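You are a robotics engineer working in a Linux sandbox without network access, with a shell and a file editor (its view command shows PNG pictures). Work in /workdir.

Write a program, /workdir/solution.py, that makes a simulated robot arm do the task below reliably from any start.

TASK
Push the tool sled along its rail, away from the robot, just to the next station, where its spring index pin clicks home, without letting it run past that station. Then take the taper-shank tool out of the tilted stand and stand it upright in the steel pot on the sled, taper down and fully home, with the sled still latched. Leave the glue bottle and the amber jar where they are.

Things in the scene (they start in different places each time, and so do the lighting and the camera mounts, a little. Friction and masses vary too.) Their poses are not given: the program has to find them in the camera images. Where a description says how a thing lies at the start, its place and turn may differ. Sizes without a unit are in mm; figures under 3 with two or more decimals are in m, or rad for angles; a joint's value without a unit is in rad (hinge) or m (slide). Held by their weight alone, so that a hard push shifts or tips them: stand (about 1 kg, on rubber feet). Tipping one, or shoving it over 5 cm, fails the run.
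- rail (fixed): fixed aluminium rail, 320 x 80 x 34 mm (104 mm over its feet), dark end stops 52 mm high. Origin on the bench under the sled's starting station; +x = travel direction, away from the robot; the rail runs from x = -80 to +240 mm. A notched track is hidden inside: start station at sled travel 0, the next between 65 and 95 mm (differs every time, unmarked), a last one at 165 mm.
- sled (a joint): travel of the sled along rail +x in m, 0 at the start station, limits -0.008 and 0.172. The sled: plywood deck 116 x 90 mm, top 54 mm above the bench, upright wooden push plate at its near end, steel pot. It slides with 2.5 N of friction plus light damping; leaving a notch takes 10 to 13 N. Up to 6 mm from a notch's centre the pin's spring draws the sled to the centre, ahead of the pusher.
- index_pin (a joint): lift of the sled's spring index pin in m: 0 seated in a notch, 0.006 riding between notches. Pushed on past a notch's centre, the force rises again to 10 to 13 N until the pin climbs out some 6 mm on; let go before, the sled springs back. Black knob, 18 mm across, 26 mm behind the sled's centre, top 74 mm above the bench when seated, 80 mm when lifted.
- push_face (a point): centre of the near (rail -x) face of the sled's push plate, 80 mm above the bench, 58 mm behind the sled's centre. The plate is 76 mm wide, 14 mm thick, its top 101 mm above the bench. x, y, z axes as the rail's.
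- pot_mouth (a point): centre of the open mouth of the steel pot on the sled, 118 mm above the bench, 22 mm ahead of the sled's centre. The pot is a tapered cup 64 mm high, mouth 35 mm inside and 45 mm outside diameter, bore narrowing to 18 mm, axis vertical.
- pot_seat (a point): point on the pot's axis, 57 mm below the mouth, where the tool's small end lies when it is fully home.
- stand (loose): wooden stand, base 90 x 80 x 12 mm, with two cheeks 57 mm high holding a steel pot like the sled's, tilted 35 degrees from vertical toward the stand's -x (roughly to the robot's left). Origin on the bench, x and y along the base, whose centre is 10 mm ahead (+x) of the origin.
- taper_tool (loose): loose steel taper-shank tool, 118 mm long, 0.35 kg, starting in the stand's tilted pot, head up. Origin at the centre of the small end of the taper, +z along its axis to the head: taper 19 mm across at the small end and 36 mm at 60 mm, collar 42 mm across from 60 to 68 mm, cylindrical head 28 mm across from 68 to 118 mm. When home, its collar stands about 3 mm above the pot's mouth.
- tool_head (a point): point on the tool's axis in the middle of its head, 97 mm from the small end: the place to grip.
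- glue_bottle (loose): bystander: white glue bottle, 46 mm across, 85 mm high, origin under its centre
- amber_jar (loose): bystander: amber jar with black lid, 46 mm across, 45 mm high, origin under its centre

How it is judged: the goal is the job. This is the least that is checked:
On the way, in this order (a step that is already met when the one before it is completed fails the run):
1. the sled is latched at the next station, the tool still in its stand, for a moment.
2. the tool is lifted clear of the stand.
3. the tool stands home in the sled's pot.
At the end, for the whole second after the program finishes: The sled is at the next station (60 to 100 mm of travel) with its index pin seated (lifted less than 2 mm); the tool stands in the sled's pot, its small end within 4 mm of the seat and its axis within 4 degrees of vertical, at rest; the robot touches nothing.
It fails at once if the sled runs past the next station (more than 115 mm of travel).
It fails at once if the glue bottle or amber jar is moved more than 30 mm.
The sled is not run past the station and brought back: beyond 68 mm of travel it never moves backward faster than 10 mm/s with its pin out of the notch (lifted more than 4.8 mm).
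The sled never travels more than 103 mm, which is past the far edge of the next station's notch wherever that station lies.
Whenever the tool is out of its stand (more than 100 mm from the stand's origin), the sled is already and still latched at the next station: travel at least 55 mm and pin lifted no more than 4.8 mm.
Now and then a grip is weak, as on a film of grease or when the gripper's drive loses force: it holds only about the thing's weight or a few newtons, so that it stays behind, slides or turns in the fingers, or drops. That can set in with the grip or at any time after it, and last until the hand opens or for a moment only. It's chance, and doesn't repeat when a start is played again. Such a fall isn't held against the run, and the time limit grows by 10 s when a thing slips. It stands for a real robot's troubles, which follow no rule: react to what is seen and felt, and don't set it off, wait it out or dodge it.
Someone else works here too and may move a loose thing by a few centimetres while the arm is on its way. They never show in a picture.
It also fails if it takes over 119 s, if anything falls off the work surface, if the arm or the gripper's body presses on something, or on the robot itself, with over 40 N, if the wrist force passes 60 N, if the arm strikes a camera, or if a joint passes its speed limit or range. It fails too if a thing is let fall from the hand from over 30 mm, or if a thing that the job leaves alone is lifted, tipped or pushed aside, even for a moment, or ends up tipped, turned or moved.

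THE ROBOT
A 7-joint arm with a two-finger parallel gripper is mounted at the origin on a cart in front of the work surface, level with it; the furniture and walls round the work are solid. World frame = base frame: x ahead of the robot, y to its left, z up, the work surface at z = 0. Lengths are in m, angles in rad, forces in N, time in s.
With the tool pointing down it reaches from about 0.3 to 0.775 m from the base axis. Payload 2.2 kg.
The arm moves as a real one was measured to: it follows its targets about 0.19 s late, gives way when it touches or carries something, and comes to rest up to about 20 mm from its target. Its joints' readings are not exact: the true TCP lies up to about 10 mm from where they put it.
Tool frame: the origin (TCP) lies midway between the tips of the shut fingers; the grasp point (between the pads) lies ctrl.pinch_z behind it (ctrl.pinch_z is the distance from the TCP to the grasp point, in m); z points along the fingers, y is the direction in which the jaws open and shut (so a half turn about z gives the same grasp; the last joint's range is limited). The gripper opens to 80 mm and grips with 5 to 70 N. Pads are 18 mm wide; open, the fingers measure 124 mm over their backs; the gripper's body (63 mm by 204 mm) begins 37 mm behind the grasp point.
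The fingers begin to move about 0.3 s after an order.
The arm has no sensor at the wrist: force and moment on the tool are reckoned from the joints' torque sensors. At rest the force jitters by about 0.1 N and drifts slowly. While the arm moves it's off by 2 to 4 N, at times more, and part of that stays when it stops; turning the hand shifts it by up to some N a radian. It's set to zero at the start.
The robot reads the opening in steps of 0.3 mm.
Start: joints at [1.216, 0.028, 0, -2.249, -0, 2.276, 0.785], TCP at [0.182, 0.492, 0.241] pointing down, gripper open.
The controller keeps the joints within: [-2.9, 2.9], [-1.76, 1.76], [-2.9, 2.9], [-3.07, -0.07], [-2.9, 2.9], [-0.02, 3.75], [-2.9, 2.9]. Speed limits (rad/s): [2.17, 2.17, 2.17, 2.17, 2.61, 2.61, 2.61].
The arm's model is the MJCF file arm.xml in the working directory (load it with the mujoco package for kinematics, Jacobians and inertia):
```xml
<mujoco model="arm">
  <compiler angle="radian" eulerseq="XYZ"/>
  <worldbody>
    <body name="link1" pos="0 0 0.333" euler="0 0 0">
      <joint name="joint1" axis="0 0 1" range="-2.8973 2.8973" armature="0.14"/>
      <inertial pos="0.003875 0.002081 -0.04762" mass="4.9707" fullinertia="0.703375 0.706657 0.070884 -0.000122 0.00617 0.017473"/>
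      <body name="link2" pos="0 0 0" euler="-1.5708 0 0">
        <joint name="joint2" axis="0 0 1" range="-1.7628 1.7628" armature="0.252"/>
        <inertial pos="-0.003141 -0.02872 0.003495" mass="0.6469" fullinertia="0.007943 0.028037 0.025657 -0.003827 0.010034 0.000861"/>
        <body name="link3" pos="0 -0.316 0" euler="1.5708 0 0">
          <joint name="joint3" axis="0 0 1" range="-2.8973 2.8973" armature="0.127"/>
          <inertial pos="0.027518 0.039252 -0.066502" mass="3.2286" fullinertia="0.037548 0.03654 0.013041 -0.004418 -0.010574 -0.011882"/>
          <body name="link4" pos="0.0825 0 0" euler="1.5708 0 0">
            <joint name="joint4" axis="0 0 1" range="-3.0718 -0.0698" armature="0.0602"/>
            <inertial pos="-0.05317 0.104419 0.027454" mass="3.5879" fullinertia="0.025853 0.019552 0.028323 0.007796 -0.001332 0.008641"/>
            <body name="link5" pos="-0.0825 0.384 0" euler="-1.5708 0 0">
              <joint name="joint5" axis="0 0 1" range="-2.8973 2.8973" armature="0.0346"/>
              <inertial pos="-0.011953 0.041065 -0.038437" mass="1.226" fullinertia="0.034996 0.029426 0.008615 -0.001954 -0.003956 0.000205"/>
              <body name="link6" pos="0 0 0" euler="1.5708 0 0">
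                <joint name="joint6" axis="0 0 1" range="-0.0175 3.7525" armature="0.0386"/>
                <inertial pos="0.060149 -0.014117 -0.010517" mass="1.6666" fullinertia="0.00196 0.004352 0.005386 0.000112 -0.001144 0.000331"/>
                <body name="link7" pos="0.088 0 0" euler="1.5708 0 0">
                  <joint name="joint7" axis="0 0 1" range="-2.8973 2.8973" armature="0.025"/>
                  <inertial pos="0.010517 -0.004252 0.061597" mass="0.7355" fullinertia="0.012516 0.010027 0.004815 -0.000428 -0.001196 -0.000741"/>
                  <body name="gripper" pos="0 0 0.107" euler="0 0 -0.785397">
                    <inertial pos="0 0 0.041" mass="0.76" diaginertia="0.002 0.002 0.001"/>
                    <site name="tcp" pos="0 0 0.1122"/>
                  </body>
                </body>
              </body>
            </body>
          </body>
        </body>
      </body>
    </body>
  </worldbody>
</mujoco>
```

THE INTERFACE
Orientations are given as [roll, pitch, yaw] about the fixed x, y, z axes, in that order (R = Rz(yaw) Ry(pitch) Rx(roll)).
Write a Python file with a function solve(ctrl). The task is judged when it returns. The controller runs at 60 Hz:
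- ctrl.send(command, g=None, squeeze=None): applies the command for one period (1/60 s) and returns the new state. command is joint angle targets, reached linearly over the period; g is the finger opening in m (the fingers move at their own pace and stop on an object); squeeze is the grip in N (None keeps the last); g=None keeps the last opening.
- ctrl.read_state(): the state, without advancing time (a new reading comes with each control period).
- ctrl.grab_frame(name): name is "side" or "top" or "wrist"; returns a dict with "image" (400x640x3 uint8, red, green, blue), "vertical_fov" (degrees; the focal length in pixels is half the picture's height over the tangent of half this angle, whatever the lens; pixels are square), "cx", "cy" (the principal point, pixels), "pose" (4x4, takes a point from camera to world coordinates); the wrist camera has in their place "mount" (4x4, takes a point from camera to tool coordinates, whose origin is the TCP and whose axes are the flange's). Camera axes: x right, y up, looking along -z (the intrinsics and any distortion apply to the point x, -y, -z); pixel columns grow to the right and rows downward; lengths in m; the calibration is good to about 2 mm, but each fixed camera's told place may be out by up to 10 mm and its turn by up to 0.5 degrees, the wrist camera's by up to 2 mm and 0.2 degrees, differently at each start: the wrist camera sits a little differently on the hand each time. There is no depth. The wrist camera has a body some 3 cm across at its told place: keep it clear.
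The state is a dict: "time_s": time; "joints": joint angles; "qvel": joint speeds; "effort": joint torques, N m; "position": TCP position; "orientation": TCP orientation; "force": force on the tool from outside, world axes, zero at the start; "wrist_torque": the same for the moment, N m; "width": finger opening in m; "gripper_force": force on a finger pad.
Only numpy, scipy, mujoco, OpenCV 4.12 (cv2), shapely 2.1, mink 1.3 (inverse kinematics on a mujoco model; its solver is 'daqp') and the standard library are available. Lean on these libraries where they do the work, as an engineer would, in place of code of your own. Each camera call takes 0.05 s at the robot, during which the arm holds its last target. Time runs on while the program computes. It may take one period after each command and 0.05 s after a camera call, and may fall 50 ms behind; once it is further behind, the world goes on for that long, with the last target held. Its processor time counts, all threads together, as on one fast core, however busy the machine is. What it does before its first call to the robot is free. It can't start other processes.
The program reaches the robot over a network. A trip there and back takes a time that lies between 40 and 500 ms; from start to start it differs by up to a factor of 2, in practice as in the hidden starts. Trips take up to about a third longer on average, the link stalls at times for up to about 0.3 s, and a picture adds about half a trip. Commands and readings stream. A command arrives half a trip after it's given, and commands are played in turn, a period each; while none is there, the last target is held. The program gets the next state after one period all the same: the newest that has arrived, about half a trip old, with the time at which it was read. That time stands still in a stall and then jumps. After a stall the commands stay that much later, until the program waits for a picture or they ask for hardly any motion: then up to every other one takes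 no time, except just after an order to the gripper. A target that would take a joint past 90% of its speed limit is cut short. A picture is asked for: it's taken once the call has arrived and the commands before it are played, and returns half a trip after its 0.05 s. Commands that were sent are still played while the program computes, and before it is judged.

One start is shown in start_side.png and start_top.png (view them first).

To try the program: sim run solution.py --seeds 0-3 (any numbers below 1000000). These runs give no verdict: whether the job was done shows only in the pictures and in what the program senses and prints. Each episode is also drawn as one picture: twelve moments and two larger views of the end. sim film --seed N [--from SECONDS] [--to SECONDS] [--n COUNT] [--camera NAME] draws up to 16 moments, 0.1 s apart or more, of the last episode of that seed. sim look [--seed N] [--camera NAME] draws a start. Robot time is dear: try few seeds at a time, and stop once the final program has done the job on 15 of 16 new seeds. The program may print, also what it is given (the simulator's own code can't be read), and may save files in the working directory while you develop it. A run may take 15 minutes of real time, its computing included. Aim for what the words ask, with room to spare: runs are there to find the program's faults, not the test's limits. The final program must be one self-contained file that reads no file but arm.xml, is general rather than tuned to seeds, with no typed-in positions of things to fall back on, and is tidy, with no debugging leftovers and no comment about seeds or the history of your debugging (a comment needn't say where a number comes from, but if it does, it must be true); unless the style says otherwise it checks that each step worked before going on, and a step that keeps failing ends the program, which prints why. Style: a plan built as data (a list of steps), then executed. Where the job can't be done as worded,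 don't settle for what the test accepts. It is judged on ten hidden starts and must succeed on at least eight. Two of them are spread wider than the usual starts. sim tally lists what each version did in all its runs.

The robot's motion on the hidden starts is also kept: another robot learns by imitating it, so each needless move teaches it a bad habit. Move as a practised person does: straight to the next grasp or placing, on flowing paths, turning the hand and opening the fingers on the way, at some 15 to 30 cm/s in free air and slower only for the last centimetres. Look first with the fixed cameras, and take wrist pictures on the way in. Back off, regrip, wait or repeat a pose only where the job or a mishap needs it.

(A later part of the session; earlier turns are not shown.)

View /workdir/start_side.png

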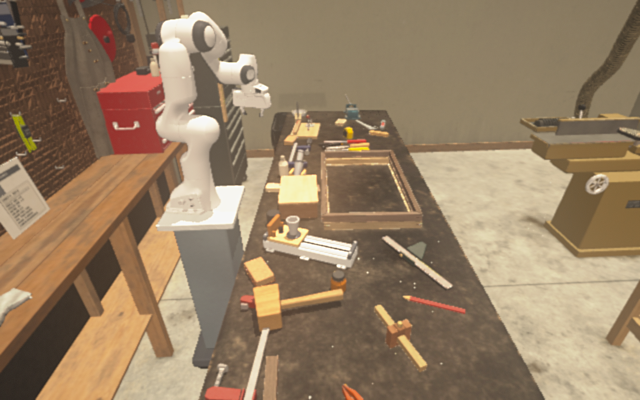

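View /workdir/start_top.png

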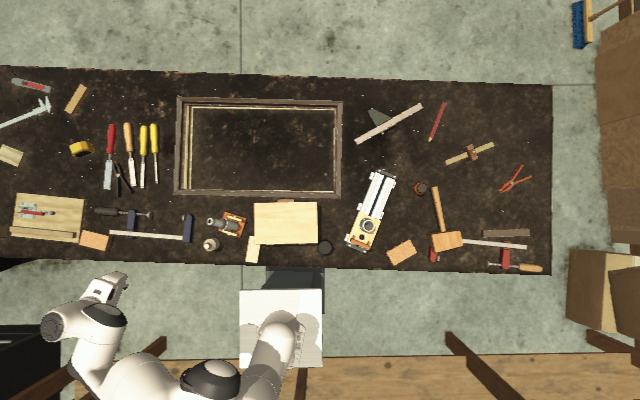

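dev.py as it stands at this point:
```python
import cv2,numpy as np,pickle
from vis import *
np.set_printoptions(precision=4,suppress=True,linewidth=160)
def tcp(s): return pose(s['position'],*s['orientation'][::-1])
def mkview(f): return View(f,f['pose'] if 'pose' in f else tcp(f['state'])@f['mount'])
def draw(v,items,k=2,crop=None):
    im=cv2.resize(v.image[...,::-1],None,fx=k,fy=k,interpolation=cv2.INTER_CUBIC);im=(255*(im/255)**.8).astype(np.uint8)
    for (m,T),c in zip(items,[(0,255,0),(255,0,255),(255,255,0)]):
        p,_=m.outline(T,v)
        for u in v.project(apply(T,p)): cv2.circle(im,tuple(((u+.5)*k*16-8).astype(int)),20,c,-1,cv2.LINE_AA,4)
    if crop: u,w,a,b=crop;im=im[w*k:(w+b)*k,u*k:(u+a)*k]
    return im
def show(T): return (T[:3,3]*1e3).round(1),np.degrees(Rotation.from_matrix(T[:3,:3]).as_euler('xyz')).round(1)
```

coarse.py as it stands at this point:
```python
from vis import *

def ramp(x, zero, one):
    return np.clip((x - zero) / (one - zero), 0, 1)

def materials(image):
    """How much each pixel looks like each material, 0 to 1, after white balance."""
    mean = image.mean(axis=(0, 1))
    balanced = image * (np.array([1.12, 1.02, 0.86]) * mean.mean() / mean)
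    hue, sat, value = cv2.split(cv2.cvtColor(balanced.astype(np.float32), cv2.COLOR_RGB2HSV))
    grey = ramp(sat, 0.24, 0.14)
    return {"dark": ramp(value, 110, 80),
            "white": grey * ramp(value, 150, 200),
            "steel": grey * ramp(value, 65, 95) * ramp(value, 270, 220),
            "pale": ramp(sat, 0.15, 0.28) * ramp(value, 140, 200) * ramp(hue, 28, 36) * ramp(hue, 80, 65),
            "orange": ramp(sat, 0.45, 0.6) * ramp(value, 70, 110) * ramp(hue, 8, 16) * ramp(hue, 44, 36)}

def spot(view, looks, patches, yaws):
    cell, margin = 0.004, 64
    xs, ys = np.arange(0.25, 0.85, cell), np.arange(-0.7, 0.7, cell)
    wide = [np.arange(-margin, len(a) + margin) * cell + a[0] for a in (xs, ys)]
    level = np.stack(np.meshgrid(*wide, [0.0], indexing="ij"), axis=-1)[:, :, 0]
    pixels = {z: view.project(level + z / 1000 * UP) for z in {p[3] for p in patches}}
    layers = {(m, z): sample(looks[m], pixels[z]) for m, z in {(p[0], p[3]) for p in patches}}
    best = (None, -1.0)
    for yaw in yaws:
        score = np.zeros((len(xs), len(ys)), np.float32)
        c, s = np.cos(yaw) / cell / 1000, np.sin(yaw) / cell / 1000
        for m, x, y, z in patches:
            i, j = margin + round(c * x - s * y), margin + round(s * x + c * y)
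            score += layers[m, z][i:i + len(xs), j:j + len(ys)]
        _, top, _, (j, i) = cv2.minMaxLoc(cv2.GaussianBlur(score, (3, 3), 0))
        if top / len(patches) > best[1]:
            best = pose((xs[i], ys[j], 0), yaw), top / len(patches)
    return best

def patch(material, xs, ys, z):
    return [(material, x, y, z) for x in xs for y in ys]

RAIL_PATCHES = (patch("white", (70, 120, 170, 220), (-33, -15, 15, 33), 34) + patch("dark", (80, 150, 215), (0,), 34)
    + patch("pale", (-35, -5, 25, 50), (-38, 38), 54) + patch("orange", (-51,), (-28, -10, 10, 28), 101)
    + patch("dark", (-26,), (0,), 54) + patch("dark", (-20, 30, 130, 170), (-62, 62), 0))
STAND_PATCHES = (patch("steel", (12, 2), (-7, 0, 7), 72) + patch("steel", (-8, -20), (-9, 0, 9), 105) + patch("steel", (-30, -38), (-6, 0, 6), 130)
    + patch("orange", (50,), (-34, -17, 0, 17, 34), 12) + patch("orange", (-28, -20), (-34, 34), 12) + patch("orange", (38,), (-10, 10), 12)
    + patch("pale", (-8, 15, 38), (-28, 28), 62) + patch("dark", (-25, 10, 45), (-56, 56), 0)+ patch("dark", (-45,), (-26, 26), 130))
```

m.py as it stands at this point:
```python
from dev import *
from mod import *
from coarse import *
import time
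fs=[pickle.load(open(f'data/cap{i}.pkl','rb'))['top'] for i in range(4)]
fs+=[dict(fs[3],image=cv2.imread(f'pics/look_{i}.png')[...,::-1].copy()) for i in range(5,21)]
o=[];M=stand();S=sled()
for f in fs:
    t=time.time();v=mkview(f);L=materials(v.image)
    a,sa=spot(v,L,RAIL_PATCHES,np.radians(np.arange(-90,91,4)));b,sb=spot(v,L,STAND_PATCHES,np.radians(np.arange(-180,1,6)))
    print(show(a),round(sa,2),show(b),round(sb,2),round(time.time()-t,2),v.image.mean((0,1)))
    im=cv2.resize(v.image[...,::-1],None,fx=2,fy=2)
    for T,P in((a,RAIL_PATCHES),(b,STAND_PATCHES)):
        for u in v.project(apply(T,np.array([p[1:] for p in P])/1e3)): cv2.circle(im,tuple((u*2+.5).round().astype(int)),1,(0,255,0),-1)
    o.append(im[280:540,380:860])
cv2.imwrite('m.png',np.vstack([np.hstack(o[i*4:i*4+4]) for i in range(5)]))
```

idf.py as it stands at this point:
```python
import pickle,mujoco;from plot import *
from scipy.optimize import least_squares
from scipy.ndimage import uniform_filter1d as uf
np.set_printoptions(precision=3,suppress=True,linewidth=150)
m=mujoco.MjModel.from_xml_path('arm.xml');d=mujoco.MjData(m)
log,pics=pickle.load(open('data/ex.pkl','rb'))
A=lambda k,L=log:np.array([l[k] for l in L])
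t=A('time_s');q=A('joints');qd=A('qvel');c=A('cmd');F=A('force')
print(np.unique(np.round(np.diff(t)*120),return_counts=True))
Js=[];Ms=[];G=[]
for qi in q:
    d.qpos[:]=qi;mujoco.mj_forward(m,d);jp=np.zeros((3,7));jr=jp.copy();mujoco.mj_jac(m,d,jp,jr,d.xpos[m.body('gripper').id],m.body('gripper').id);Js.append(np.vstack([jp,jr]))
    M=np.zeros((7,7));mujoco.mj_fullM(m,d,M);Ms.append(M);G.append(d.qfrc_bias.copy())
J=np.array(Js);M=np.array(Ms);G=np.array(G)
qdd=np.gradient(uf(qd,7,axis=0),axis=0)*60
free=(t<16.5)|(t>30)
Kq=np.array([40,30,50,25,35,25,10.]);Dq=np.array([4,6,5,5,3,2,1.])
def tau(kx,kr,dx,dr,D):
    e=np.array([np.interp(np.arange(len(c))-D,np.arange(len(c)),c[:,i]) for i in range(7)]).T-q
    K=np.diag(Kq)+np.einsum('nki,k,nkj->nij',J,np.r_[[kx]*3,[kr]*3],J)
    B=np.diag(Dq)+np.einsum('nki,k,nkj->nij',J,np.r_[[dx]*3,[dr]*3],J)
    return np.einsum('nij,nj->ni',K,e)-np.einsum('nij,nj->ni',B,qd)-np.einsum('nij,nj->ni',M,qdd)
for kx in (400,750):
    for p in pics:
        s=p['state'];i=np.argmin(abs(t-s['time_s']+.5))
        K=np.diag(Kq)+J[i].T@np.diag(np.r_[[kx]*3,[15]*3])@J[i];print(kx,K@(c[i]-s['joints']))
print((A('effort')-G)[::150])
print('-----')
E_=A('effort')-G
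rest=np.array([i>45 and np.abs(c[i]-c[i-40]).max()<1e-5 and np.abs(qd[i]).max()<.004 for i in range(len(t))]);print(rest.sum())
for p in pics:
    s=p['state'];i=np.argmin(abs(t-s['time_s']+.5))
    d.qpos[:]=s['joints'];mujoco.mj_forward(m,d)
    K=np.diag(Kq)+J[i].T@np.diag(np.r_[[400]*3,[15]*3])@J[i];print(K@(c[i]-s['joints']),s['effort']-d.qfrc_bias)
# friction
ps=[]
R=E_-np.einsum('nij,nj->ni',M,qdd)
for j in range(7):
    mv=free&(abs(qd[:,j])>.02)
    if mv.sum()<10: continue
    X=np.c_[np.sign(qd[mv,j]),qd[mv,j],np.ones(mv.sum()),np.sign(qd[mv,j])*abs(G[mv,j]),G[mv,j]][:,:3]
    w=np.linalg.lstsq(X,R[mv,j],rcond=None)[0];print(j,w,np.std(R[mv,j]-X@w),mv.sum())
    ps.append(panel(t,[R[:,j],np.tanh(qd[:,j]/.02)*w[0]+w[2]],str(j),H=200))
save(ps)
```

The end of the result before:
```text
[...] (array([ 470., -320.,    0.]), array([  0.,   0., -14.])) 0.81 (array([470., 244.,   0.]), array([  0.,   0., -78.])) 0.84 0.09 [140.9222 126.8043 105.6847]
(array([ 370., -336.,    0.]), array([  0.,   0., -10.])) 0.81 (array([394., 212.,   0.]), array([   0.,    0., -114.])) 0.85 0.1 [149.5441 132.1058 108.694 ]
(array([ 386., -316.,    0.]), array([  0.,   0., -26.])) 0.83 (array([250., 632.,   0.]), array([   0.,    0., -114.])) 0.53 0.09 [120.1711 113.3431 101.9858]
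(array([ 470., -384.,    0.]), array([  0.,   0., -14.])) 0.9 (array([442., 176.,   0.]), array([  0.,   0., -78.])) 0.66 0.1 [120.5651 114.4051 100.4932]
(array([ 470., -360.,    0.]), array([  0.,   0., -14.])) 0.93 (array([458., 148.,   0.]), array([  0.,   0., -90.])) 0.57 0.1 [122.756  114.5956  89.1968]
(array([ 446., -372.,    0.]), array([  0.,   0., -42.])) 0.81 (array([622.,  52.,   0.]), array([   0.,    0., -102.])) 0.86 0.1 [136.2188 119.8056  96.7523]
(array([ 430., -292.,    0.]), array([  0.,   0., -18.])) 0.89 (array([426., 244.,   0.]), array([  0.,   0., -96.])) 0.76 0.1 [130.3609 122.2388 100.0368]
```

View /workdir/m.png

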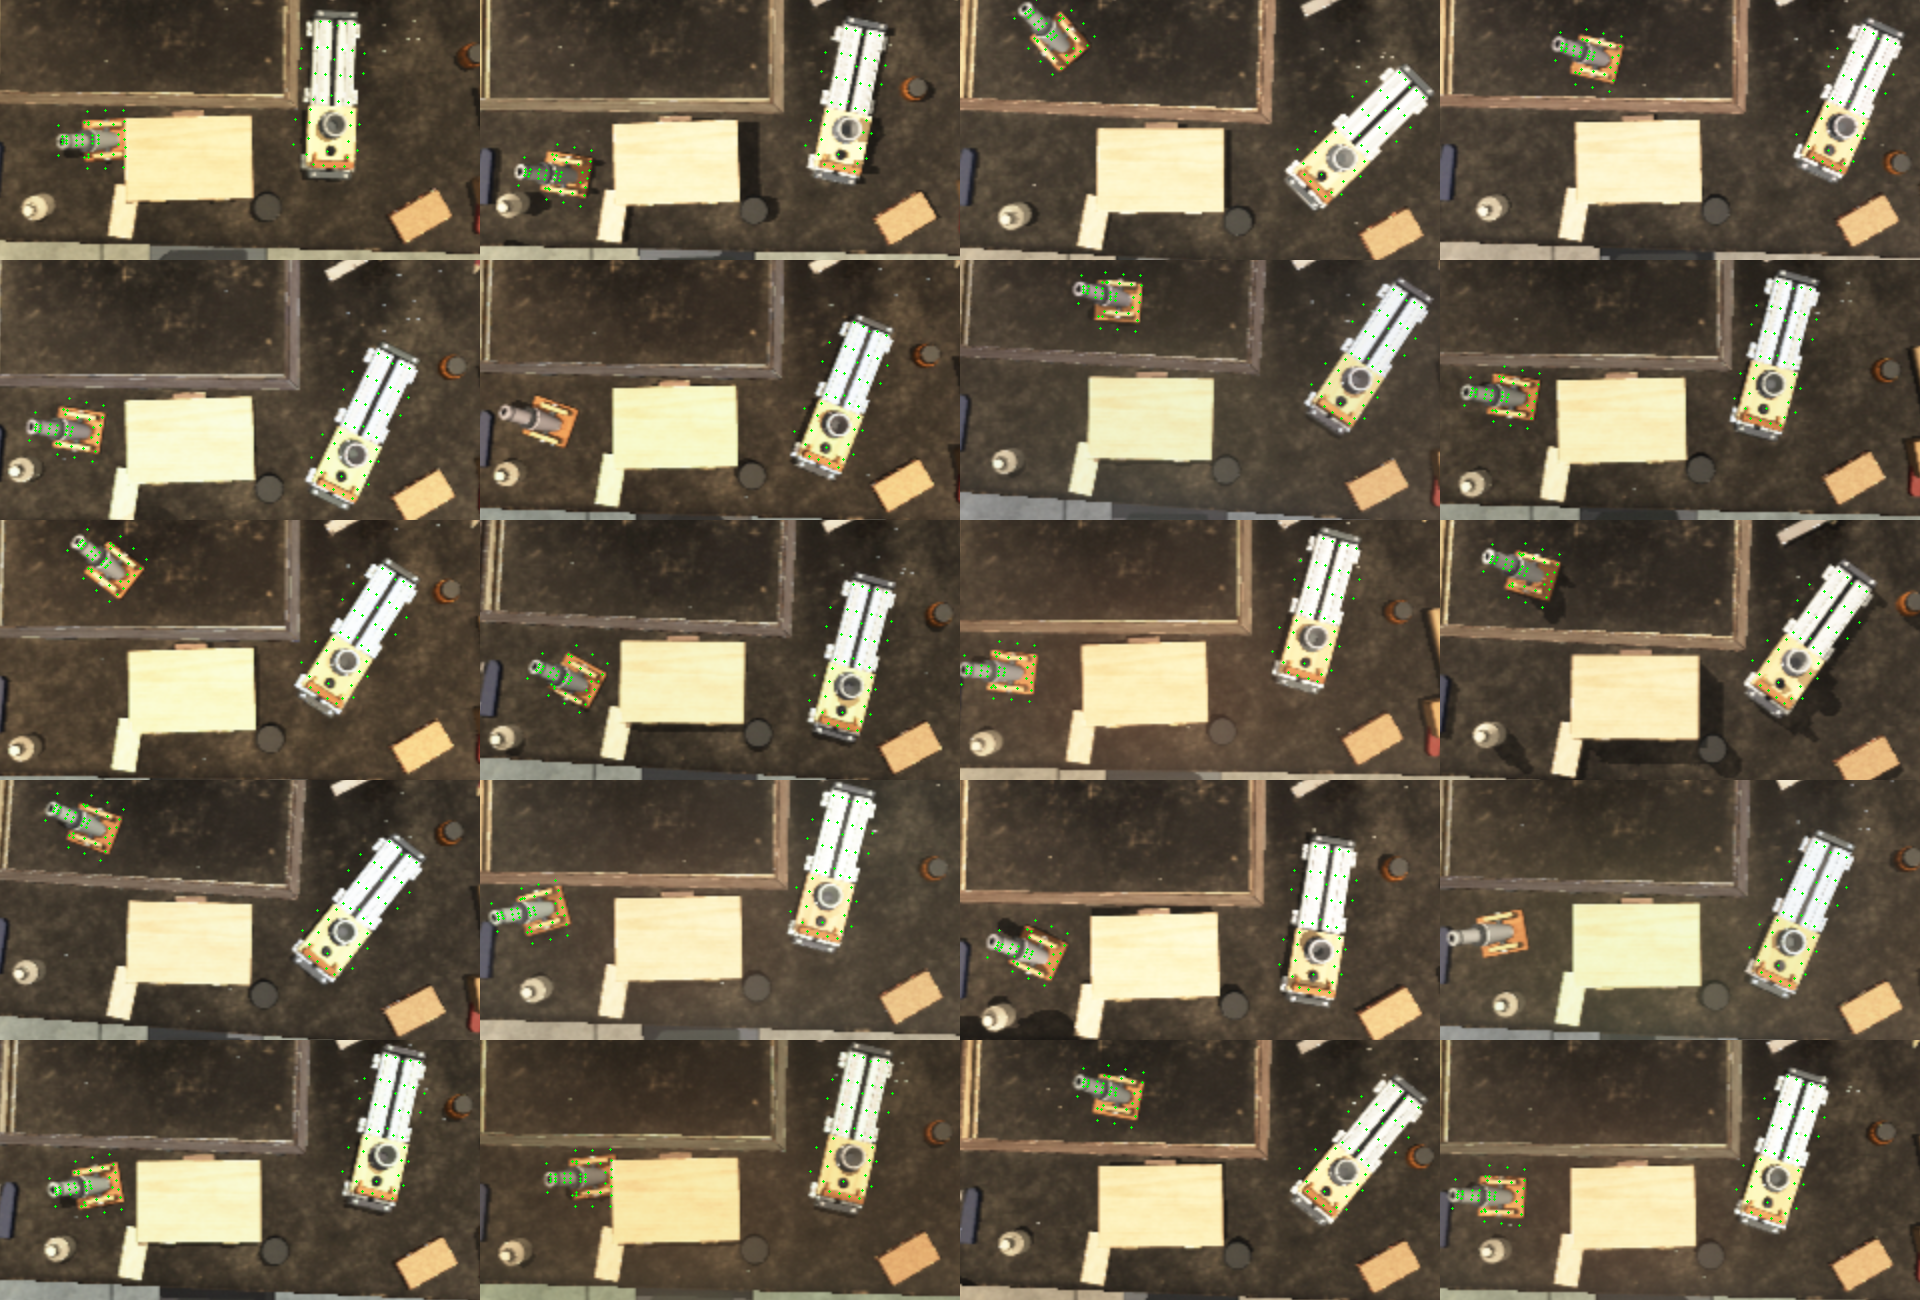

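```bash
cd /workdir; python - <<'E'
s=open('coarse.py').read()
s=s.replace("""    mean = image.mean(axis=(0, 1))
    balanced = image * (np.array([1.12, 1.02, 0.86]) * mean.mean() / mean)
""","    balanced = image\n").replace('ramp(sat, 0.24, 0.14)','ramp(sat, 0.28, 0.18)')
open('coarse.py','w').write(s)
E
for s in $(seq 20 43); do sim look --seed $s --camera top >/dev/null; done
cat > m.py <<'E'
from dev import *
from coarse import *
import time
fs=[pickle.load(open(f'data/cap{i}.pkl','rb'))['top'] for i in range(4)]
fs+=[dict(fs[3],image=cv2.imread(f'pics/look_{i}.png')[...,::-1].copy()) for i in range(5,45)]
o=[]
for n,f in enumerate(fs):
    t=time.time();v=mkview(f);L=materials(v.image)
    a,sa=spot(v,L,RAIL_PATCHES,np.radians(np.arange(-90,91,4)));b,sb=spot(v,L,STAND_PATCHES,np.radians(np.arange(-180,1,6)))
    u=v.project(b[:3,3]).astype(int);L2={k:cv2.circle(x.copy(),tuple(u),20,float(k=='dark'),-1) for k,x in L.items()}
    _,s2=spot(v,L2,STAND_PATCHES,np.radians(np.arange(-180,1,6)))
    hsv=cv2.cvtColor(v.image.astype(np.float32),cv2.COLOR_RGB2HSV)
    c=[np.median(sample(hsv,v.project(apply(b,np.array([p[1:] for p in STAND_PATCHES if p[0]==m])/1e3))[None])[0],0).round(2) for m in('steel','orange','pale','dark')]
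    print(n,round(sa,2),round(sb,2),round(s2,2),show(a)[0][:2],show(a)[1][2],show(b)[0][:2],show(b)[1][2],*c)
    im=cv2.resize(v.image[...,::-1],None,fx=2,fy=2)
    for T,P in((a,RAIL_PATCHES),(b,STAND_PATCHES)):
        for u in v.project(apply(T,np.array([p[1:] for p in P])/1e3)): cv2.circle(im,tuple((u*2+.5).round().astype(int)),1,(0,255,0),-1)
    o.append(im[280:540,380:860])
o=o[20:]
cv2.imwrite('m.png',np.vstack([np.hstack(o[i*4:i*4+4]) for i in range(6)]))
E
python m.py
```

View /workdir/m.png

```text
0 0.84 0.79 0.58 [ 438. -288.] -2.0 [442. 160.] -90.0 [ 44.51   0.18 175.45] [ 26.61   0.56 224.26] [ 44.52   0.44 246.82] [33.63  0.37 66.5 ]
1 0.84 0.87 0.56 [ 450. -344.] -14.0 [402. 204.] -102.0 [ 39.72   0.15 114.84] [ 27.07   0.63 205.5 ] [ 39.98   0.42 249.27] [32.8   0.33 73.59]
2 0.85 0.88 0.61 [ 426. -348.] -46.0 [674. 180.] -138.0 [ 40.74   0.11 177.5 ] [ 26.76   0.6  229.25] [ 44.76   0.33 251.21] [30.75  0.29 58.1 ]
3 0.87 0.88 0.59 [ 450. -412.] -26.0 [614.  56.] -102.0 [ 22.07   0.12 162.79] [ 27.68   0.59 219.43] [ 48.86   0.3  252.79] [32.56  0.28 65.05]
4 0.82 0.84 0.56 [ 326. -320.] -26.0 [398. 212.] -102.0 [ 26.61   0.12 162.25] [ 29.5    0.59 239.19] [ 47.05   0.37 240.46] [33.64  0.33 77.67]
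5 0.87 0.85 0.54 [ 382. -328.] -22.0 [418. 228.] -114.0 [ 25.68   0.18 182.63] [ 27.2    0.63 228.8 ] [ 46.52   0.41 228.38] [33.38  0.39 79.47]
6 0.91 0.84 0.6 [ 462. -400.] -34.0 [650.  52.] -96.0 [ 18.24   0.11 155.07] [ 28.76   0.58 208.19] [ 47.74   0.34 234.55] [33.29  0.3  56.07]
7 0.91 0.86 0.6 [ 458. -288.] -14.0 [462. 220.] -102.0 [ 45.14   0.13 142.11] [ 25.27   0.64 202.27] [ 38.98   0.44 224.49] [33.38  0.31 63.42]
8 0.87 0.88 0.51 [ 426. -304.] -34.0 [638. 136.] -132.0 [ 37.32   0.16 181.56] [ 27.13   0.63 222.06] [ 55.5    0.29 245.54] [30.86  0.36 61.22]
9 0.88 0.86 0.57 [ 374. -356.] -14.0 [422. 176.] -120.0 [ 46.5    0.12 138.69] [ 26.94   0.63 207.77] [ 45.4   0.4 240.5] [33.57  0.33 68.35]
10 0.86 0.86 0.55 [ 466. -324.] -18.0 [434. 264.] -96.0 [ 32.89   0.14 177.77] [ 27.74   0.59 240.32] [ 43.15   0.41 249.47] [29.64  0.37 83.33]
11 0.92 0.84 0.6 [ 426. -320.] -38.0 [626. 184.] -108.0 [ 38.57   0.13 135.11] [ 25.06   0.64 147.55] [ 31.7    0.51 236.65] [30.95  0.29 55.23]
12 0.83 0.87 0.6 [ 406. -300.] -38.0 [642. 180.] -114.0 [ 58.24   0.09 170.92] [ 26.5    0.61 212.88] [ 40.25   0.41 241.84] [33.09  0.29 59.45]
13 0.83 0.84 0.6 [ 470. -320.] -14.0 [470. 244.] -78.0 [ 60.17   0.1  182.64] [ 26.63   0.6  208.91] [ 41.61   0.42 239.27] [31.51  0.31 81.34]
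14 0.86 0.84 0.56 [ 370. -336.] -10.0 [394. 212.] -114.0 [ 31.51   0.13 196.04] [ 26.09   0.63 221.22] [ 42.78   0.38 249.02] [32.84  0.34 87.98]
15 0.83 0.85 0.56 [ 386. -316.] -26.0 [426. 244.] -78.0 [ 40.55   0.14 186.83] [ 27.11   0.61 227.7 ] [ 46.82   0.38 236.44] [35.06  0.33 79.79]
16 0.85 0.87 0.59 [ 470. -384.] -14.0 [442. 172.] -84.0 [ 56.82   0.13 173.97] [ 26.81   0.61 232.01] [ 47.81   0.39 240.86] [34.14  0.33 67.89]
17 0.94 0.59 0.49 [ 470. -360.] -14.0 [458. 148.] -90.0 [ 34.94   0.23 150.54] [ 29.59   0.51 197.82] [ 31.13   0.54 209.24] [31.27  0.41 75.91]
18 0.88 0.88 0.54 [ 446. -372.] -42.0 [622.  52.] -102.0 [ 44.99   0.13 154.71] [ 26.85   0.63 212.55] [ 36.54   0.48 219.94] [32.92  0.32 56.04]
19 0.9 0.87 0.59 [ 430. -292.] -18.0 [426. 244.] -96.0 [ 41.41   0.16 165.62] [ 29.81   0.59 234.81] [ 40.04   0.42 247.54] [30.64  0.35 77.75]
20 0.88 0.77 0.58 [ 378. -308.] -14.0 [438. 216.] -102.0 [ 37.37   0.1  212.7 ] [ 24.56   0.62 193.75] [ 34.67   0.49 220.88] [33.87  0.29 63.08]
21 0.8 0.78 0.6 [ 426. -304.] -22.0 [454. 224.] -84.0 [ 34.94   0.12 159.9 ] [ 26.81   0.58 227.41] [ 36.32   0.43 238.01] [30.93  0.32 90.68]
22 0.73 0.83 0.54 [ 346. -304.] -14.0 [386. 240.] -114.0 [ 37.86   0.14 185.39] [ 24.65   0.63 213.5 ] [ 51.98   0.3  242.74] [31.6   0.37 80.43]
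23 0.91 0.82 0.49 [ 446. -300.] -18.0 [470. 212.] -96.0 [ 29.31   0.18 122.01] [ 24.78   0.66 166.16] [ 37.06   0.51 234.14] [32.6   0.37 60.32]
24 0.83 0.88 0.59 [ 438. -388.] -30.0 [634. 148.] -114.0 [ 32.79   0.12 150.49] [ 29.67   0.59 209.8 ] [ 55.56   0.32 237.5 ] [31.18  0.31 64.21]
25 0.86 0.83 0.56 [ 442. -396.] -34.0 [630.  92.] -90.0 [ 28.23   0.16 148.37] [ 24.6    0.59 150.68] [ 34.5    0.42 211.04] [28.96  0.35 57.45]
26 0.77 0.87 0.6 [ 362. -308.] -14.0 [406. 196.] -102.0 [ 43.55   0.06 157.41] [ 29.26   0.58 218.13] [ 44.91   0.37 247.46] [32.3   0.3  80.22]
27 0.87 0.86 0.61 [ 414. -284.] -14.0 [366. 292.] -102.0 [ 50.99   0.1  180.67] [ 26.15   0.62 222.02] [ 43.56   0.42 247.27] [34.15  0.33 66.51]
28 0.81 0.84 0.59 [ 466. -324.] -46.0 [674. 164.] -102.0 [ 31.16   0.05 161.96] [ 27.1    0.59 218.33] [ 45.74   0.35 248.83] [31.    0.25 50.77]
29 0.86 0.9 0.54 [ 450. -404.] -34.0 [594.  68.] -102.0 [ 37.91   0.13 182.96] [ 29.87   0.59 238.74] [ 39.25   0.44 241.5 ] [31.45  0.33 61.04]
30 0.85 0.87 0.59 [ 370. -312.] -18.0 [442. 220.] -90.0 [ 38.91   0.09 192.29] [ 25.21   0.6  223.78] [ 35.41   0.47 220.51] [32.87  0.3  68.84]
31 0.82 0.88 0.54 [ 358. -348.] -34.0 [626. 116.] -114.0 [ 39.78   0.17 173.08] [ 25.29   0.63 199.25] [ 48.48   0.39 235.42] [34.66  0.33 60.32]
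32 0.91 0.87 0.59 [ 418. -356.] -42.0 [686.  84.] -120.0 [ 45.45   0.08 155.83] [ 28.61   0.59 231.35] [ 52.31   0.3  233.5 ] [35.08  0.25 50.53]
33 0.79 0.87 0.59 [ 410. -344.] -14.0 [402. 180.] -114.0 [ 42.66   0.05 184.28] [ 28.26   0.59 225.75] [ 40.31   0.4  234.09] [36.11  0.26 71.13]
34 0.84 0.77 0.53 [ 366. -328.] -10.0 [406. 224.] -84.0 [ 38.58   0.2  173.63] [ 29.1   0.6 241. ] [ 47.02   0.4  245.44] [33.31  0.38 89.84]
35 0.84 0.85 0.54 [ 422. -300.] -22.0 [626. 240.] -126.0 [ 45.3    0.16 146.45] [ 27.62   0.6  232.8 ] [ 40.01   0.45 237.88] [33.48  0.35 81.47]
36 0.9 0.92 0.55 [ 446. -380.] -30.0 [606.  84.] -114.0 [ 44.88   0.15 156.43] [ 26.39   0.64 217.44] [ 45.6    0.43 232.9 ] [32.72  0.37 67.49]
37 0.84 0.85 0.59 [ 430. -320.] -10.0 [418. 148.] -90.0 [ 44.76   0.1  130.38] [ 30.47   0.6  212.47] [ 46.21   0.39 225.23] [35.35  0.32 66.42]
38 0.87 0.88 0.61 [ 334. -352.] -18.0 [414. 188.] -120.0 [ 46.92   0.13 137.39] [ 28.87   0.57 232.07] [ 46.99   0.37 227.63] [33.85  0.33 73.79]
39 0.87 0.86 0.57 [ 458. -384.] -38.0 [694. 100.] -108.0 [ 44.12   0.11 181.37] [ 30.11   0.58 238.75] [ 44.45   0.39 249.68] [29.52  0.32 56.56]
40 0.82 0.91 0.61 [ 358. -352.] -50.0 [622. 120.] -138.0 [ 47.3    0.11 148.55] [ 25.04   0.6  229.05] [ 47.4    0.33 248.45] [32.61  0.31 64.71]
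41 0.9 0.86 0.59 [ 438. -312.] -6.0 [414. 212.] -78.0 [ 33.71   0.14 171.48] [ 23.3    0.62 219.34] [ 33.62   0.49 220.16] [31.52  0.33 72.61]
42 0.88 0.86 0.59 [ 390. -340.] -38.0 [630. 128.] -102.0 [ 35.27   0.1  140.4 ] [ 26.08   0.61 160.03] [ 39.83   0.45 213.49] [30.8   0.3  52.04]
43 0.9 0.85 0.53 [ 470. -368.] -22.0 [610. 160.] -90.0 [ 33.01   0.19 168.13] [ 28.07   0.62 239.58] [ 50.99   0.36 249.03] [30.95  0.38 73.26]
```

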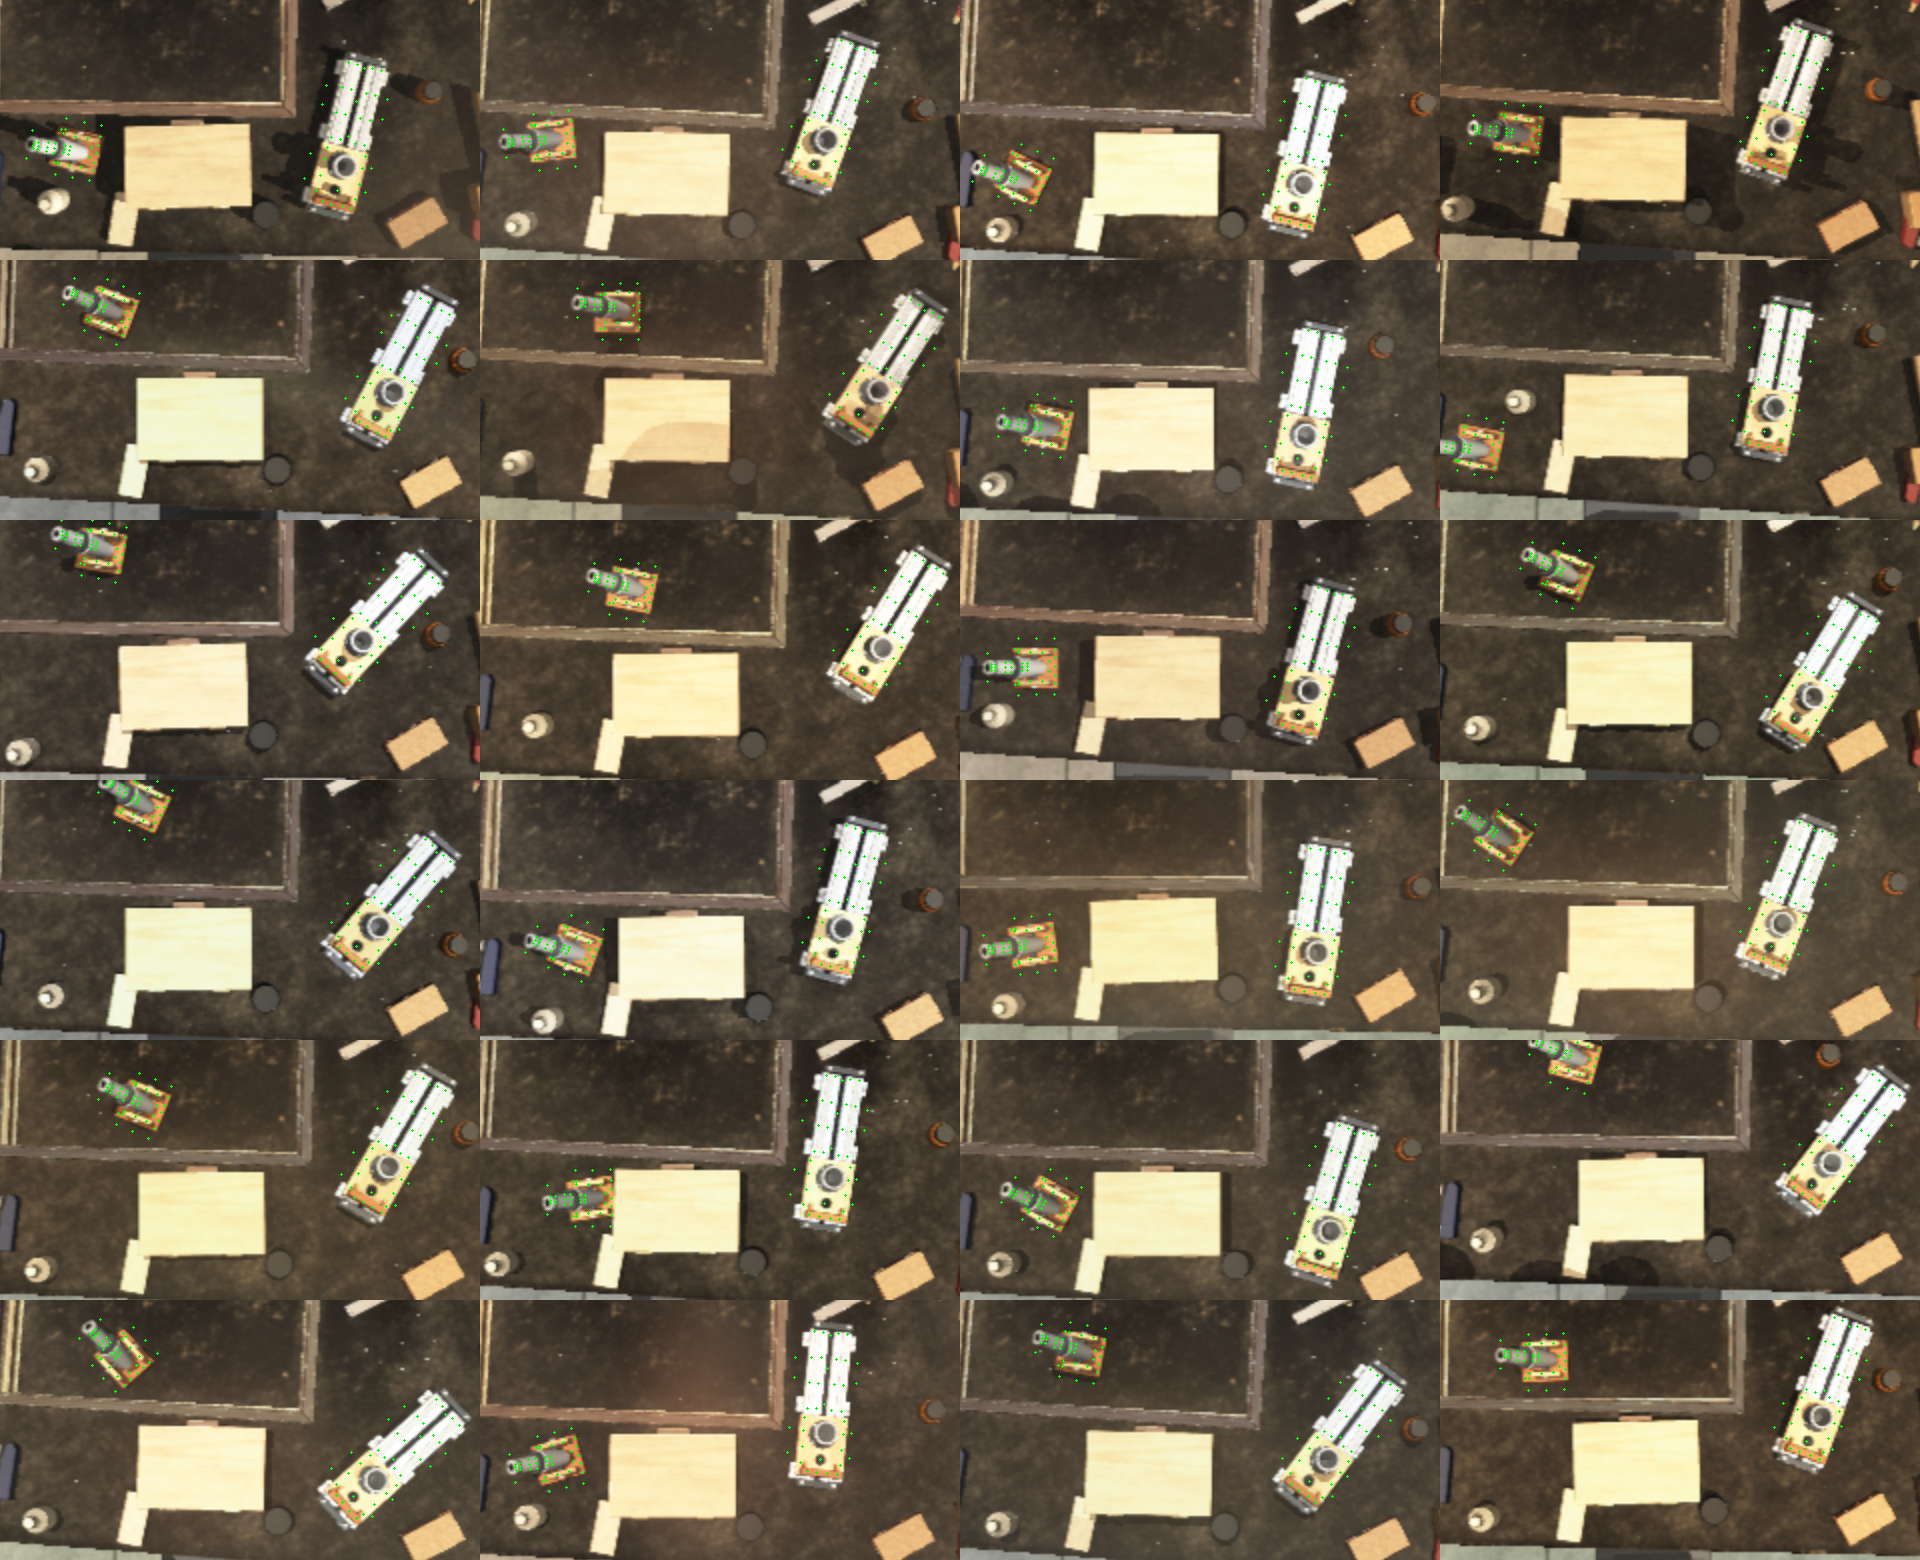

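```bash
cd /workdir; cat > idf.py <<'E'
import pickle,mujoco,numpy as np
from scipy.optimize import least_squares
np.set_printoptions(precision=3,suppress=True,linewidth=150)
m=mujoco.MjModel.from_xml_path('arm.xml');d=mujoco.MjData(m)
log,pics=pickle.load(open('data/ex.pkl','rb'))
A=lambda k,L=log:np.array([l[k] for l in L])
t=A('time_s');q=A('joints');c=A('cmd')
Kq=np.array([40,30,50,25,35,25,10.]);rows=[];b=m.body('gripper').id
for n in (2,3,4,7,8,9,10,11):
    s=pics[n]['state'];i=np.searchsorted(t,s['time_s']-.3)-1
    d.qpos[:]=s['joints'];mujoco.mj_forward(m,d);jp=np.zeros((3,7));jr=jp.copy();mujoco.mj_jac(m,d,jp,jr,d.xpos[b],b)
    dq=s['joints']-q[i-40];sg=np.sign(dq)*(abs(dq)>.001)
    rows.append((np.vstack([jp,jr]),d.xmat[b].reshape(3,3).copy(),c[i]-s['joints'],sg))
def res(p):
    o=[]
    for J,R,e,sg in rows:
        K=np.diag(Kq)+J.T@np.diag(np.r_[[p[0]]*3,[p[1]]*3])@J;F=np.array([0,0,p[2]])
        o.append((K@e-J.T@np.r_[F,np.cross(R@[p[3],0,p[4]],F)]-p[5:]*sg)*abs(sg))
    return np.array(o)
for fix in (0,1):
    r=least_squares(lambda p:np.r_[res(p).ravel(),fix*(p[0]-400),fix*100*(p[1]-15)],[400,15,3,0,0]+[.6]*7,loss='soft_l1',f_scale=.1);print(r.x);print(res(r.x))
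E
python idf.py
```

```text
[45.551 -8.667  1.134 -0.184  0.216  0.19   0.274  0.636  0.516  0.129  0.438  0.021]
[[-0.355  0.009  0.    -0.338  0.    -0.    -0.017]
 [-0.    -0.287  0.    -0.043  0.    -0.122 -0.   ]
 [-0.    -0.103  0.     0.318  0.    -0.208 -0.   ]
 [ 0.035 -0.348  0.    -0.728 -0.     0.017 -0.   ]
 [-0.     0.031  0.     0.145 -0.     0.147 -0.   ]
 [-0.088  0.206 -0.    -0.029  0.    -0.281  0.022]
 [ 0.223  0.363  0.     0.083  0.062 -0.075 -0.045]
 [ 0.193 -0.314  0.    -0.616 -0.062  0.132  0.051]]
[400.     15.      2.7    -0.049   0.102   0.519   0.052   0.6     0.755   0.497   0.757   0.386]
[[-0.003  0.026  0.    -0.043 -0.     0.     0.099]
 [-0.    -0.637  0.     0.629 -0.    -0.042 -0.   ]
 [-0.    -0.522  0.     1.38  -0.    -0.041 -0.   ]
 [-0.253 -1.695 -0.    -0.282  0.    -0.032  0.   ]
 [-0.     0.025 -0.    -0.271  0.     0.006  0.   ]
 [ 0.246  0.414  0.    -0.053 -0.    -0.119  0.003]
 [-0.22   0.408 -0.     0.029  0.007 -0.014  0.013]
 [ 0.47  -0.555  0.    -0.094 -0.007  0.023  0.074]]
```

```bash
cd /workdir; cat >> idf.py <<'E'
print('---- whole log')
from scipy.ndimage import uniform_filter1d as uf
qd=A('qvel');F=A('force');Js=[];Rs=[];Ms=[]
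for qi in q:
    d.qpos[:]=qi;mujoco.mj_forward(m,d);jp=np.zeros((3,7));jr=jp.copy();mujoco.mj_jac(m,d,jp,jr,d.xpos[b],b);Js.append(np.vstack([jp,jr]));Rs.append(d.xmat[b].reshape(3,3).copy())
    M=np.zeros((7,7));mujoco.mj_fullM(m,d,M);Ms.append(M)
J=np.array(Js);R=np.array(Rs);M=np.array(Ms)
# segments between pictures; commands played one a period from an unknown start
br=np.r_[0,np.flatnonzero(np.diff(t)>.6)+1,len(t)];segs=[np.arange(a,b_) for a,b_ in zip(br[:-1],br[1:]) if b_-a>60 and not 14<t[a]<27]
from scipy.interpolate import interp1d
def simulate(p,dl,sg):
    kq=Kq*p[14:21];Dq=np.array([4,6,5,5,3,2,1.])*p[21]
    ts=t[sg[0]]+dl+np.arange(len(sg))/60
    cc=interp1d(ts,c[sg],axis=0,bounds_error=False,fill_value=(c[sg[0]],c[sg[-1]]))(t[sg])
    j=J[sg];K=np.diag(kq)+np.einsum('nki,k,nkj->nij',j,np.r_[[p[0]]*3,[p[1]]*3],j);B=np.diag(Dq)+np.einsum('nki,k,nkj->nij',j,np.r_[[p[12]]*3,[p[13]]*3],j)
    Fz=np.array([0,0,p[2]]);W=np.c_[np.tile(Fz,(len(sg),1)),np.cross(R[sg]@[p[3],0,p[4]],Fz)]
    v=qd[sg];a=np.gradient(uf(v,7,axis=0),axis=0)*60
    tau=np.einsum('nij,nj->ni',K,cc-q[sg])-np.einsum('nij,nj->ni',B,v)-np.einsum('nij,nj->ni',M[sg],a)-np.einsum('nki,nk->ni',j,W)
    f=p[5:12];return np.where(abs(v)>.006,tau-f*np.sign(v),tau-np.clip(tau,-f,f))
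p0=np.r_[400,15,2.7,0,.05,[.6]*7,37,2,[1.]*7,1]
def res2(x):
    p=np.r_[x[:14],[1.]*7,x[14]];return np.concatenate([simulate(p,dl,sg).ravel() for dl,sg in zip(x[15:],segs)])
r=least_squares(res2,np.r_[p0[:14],1,[.45]*len(segs)],loss='cauchy',f_scale=.1,x_scale='jac');print(r.x,np.median(abs(r.fun[r.fun!=0])))
E
python idf.py | sed -n '/whole/,$p'
```

```text
---- whole log
[362.7    11.79    2.545  -0.115   0.035   0.798   0.632   3.505   0.911   0.496   0.818   0.369  43.946   1.907   1.069   0.587   4.667   1.729
   0.594   0.594   0.549   0.524   0.517] 0.1475484054426046
```

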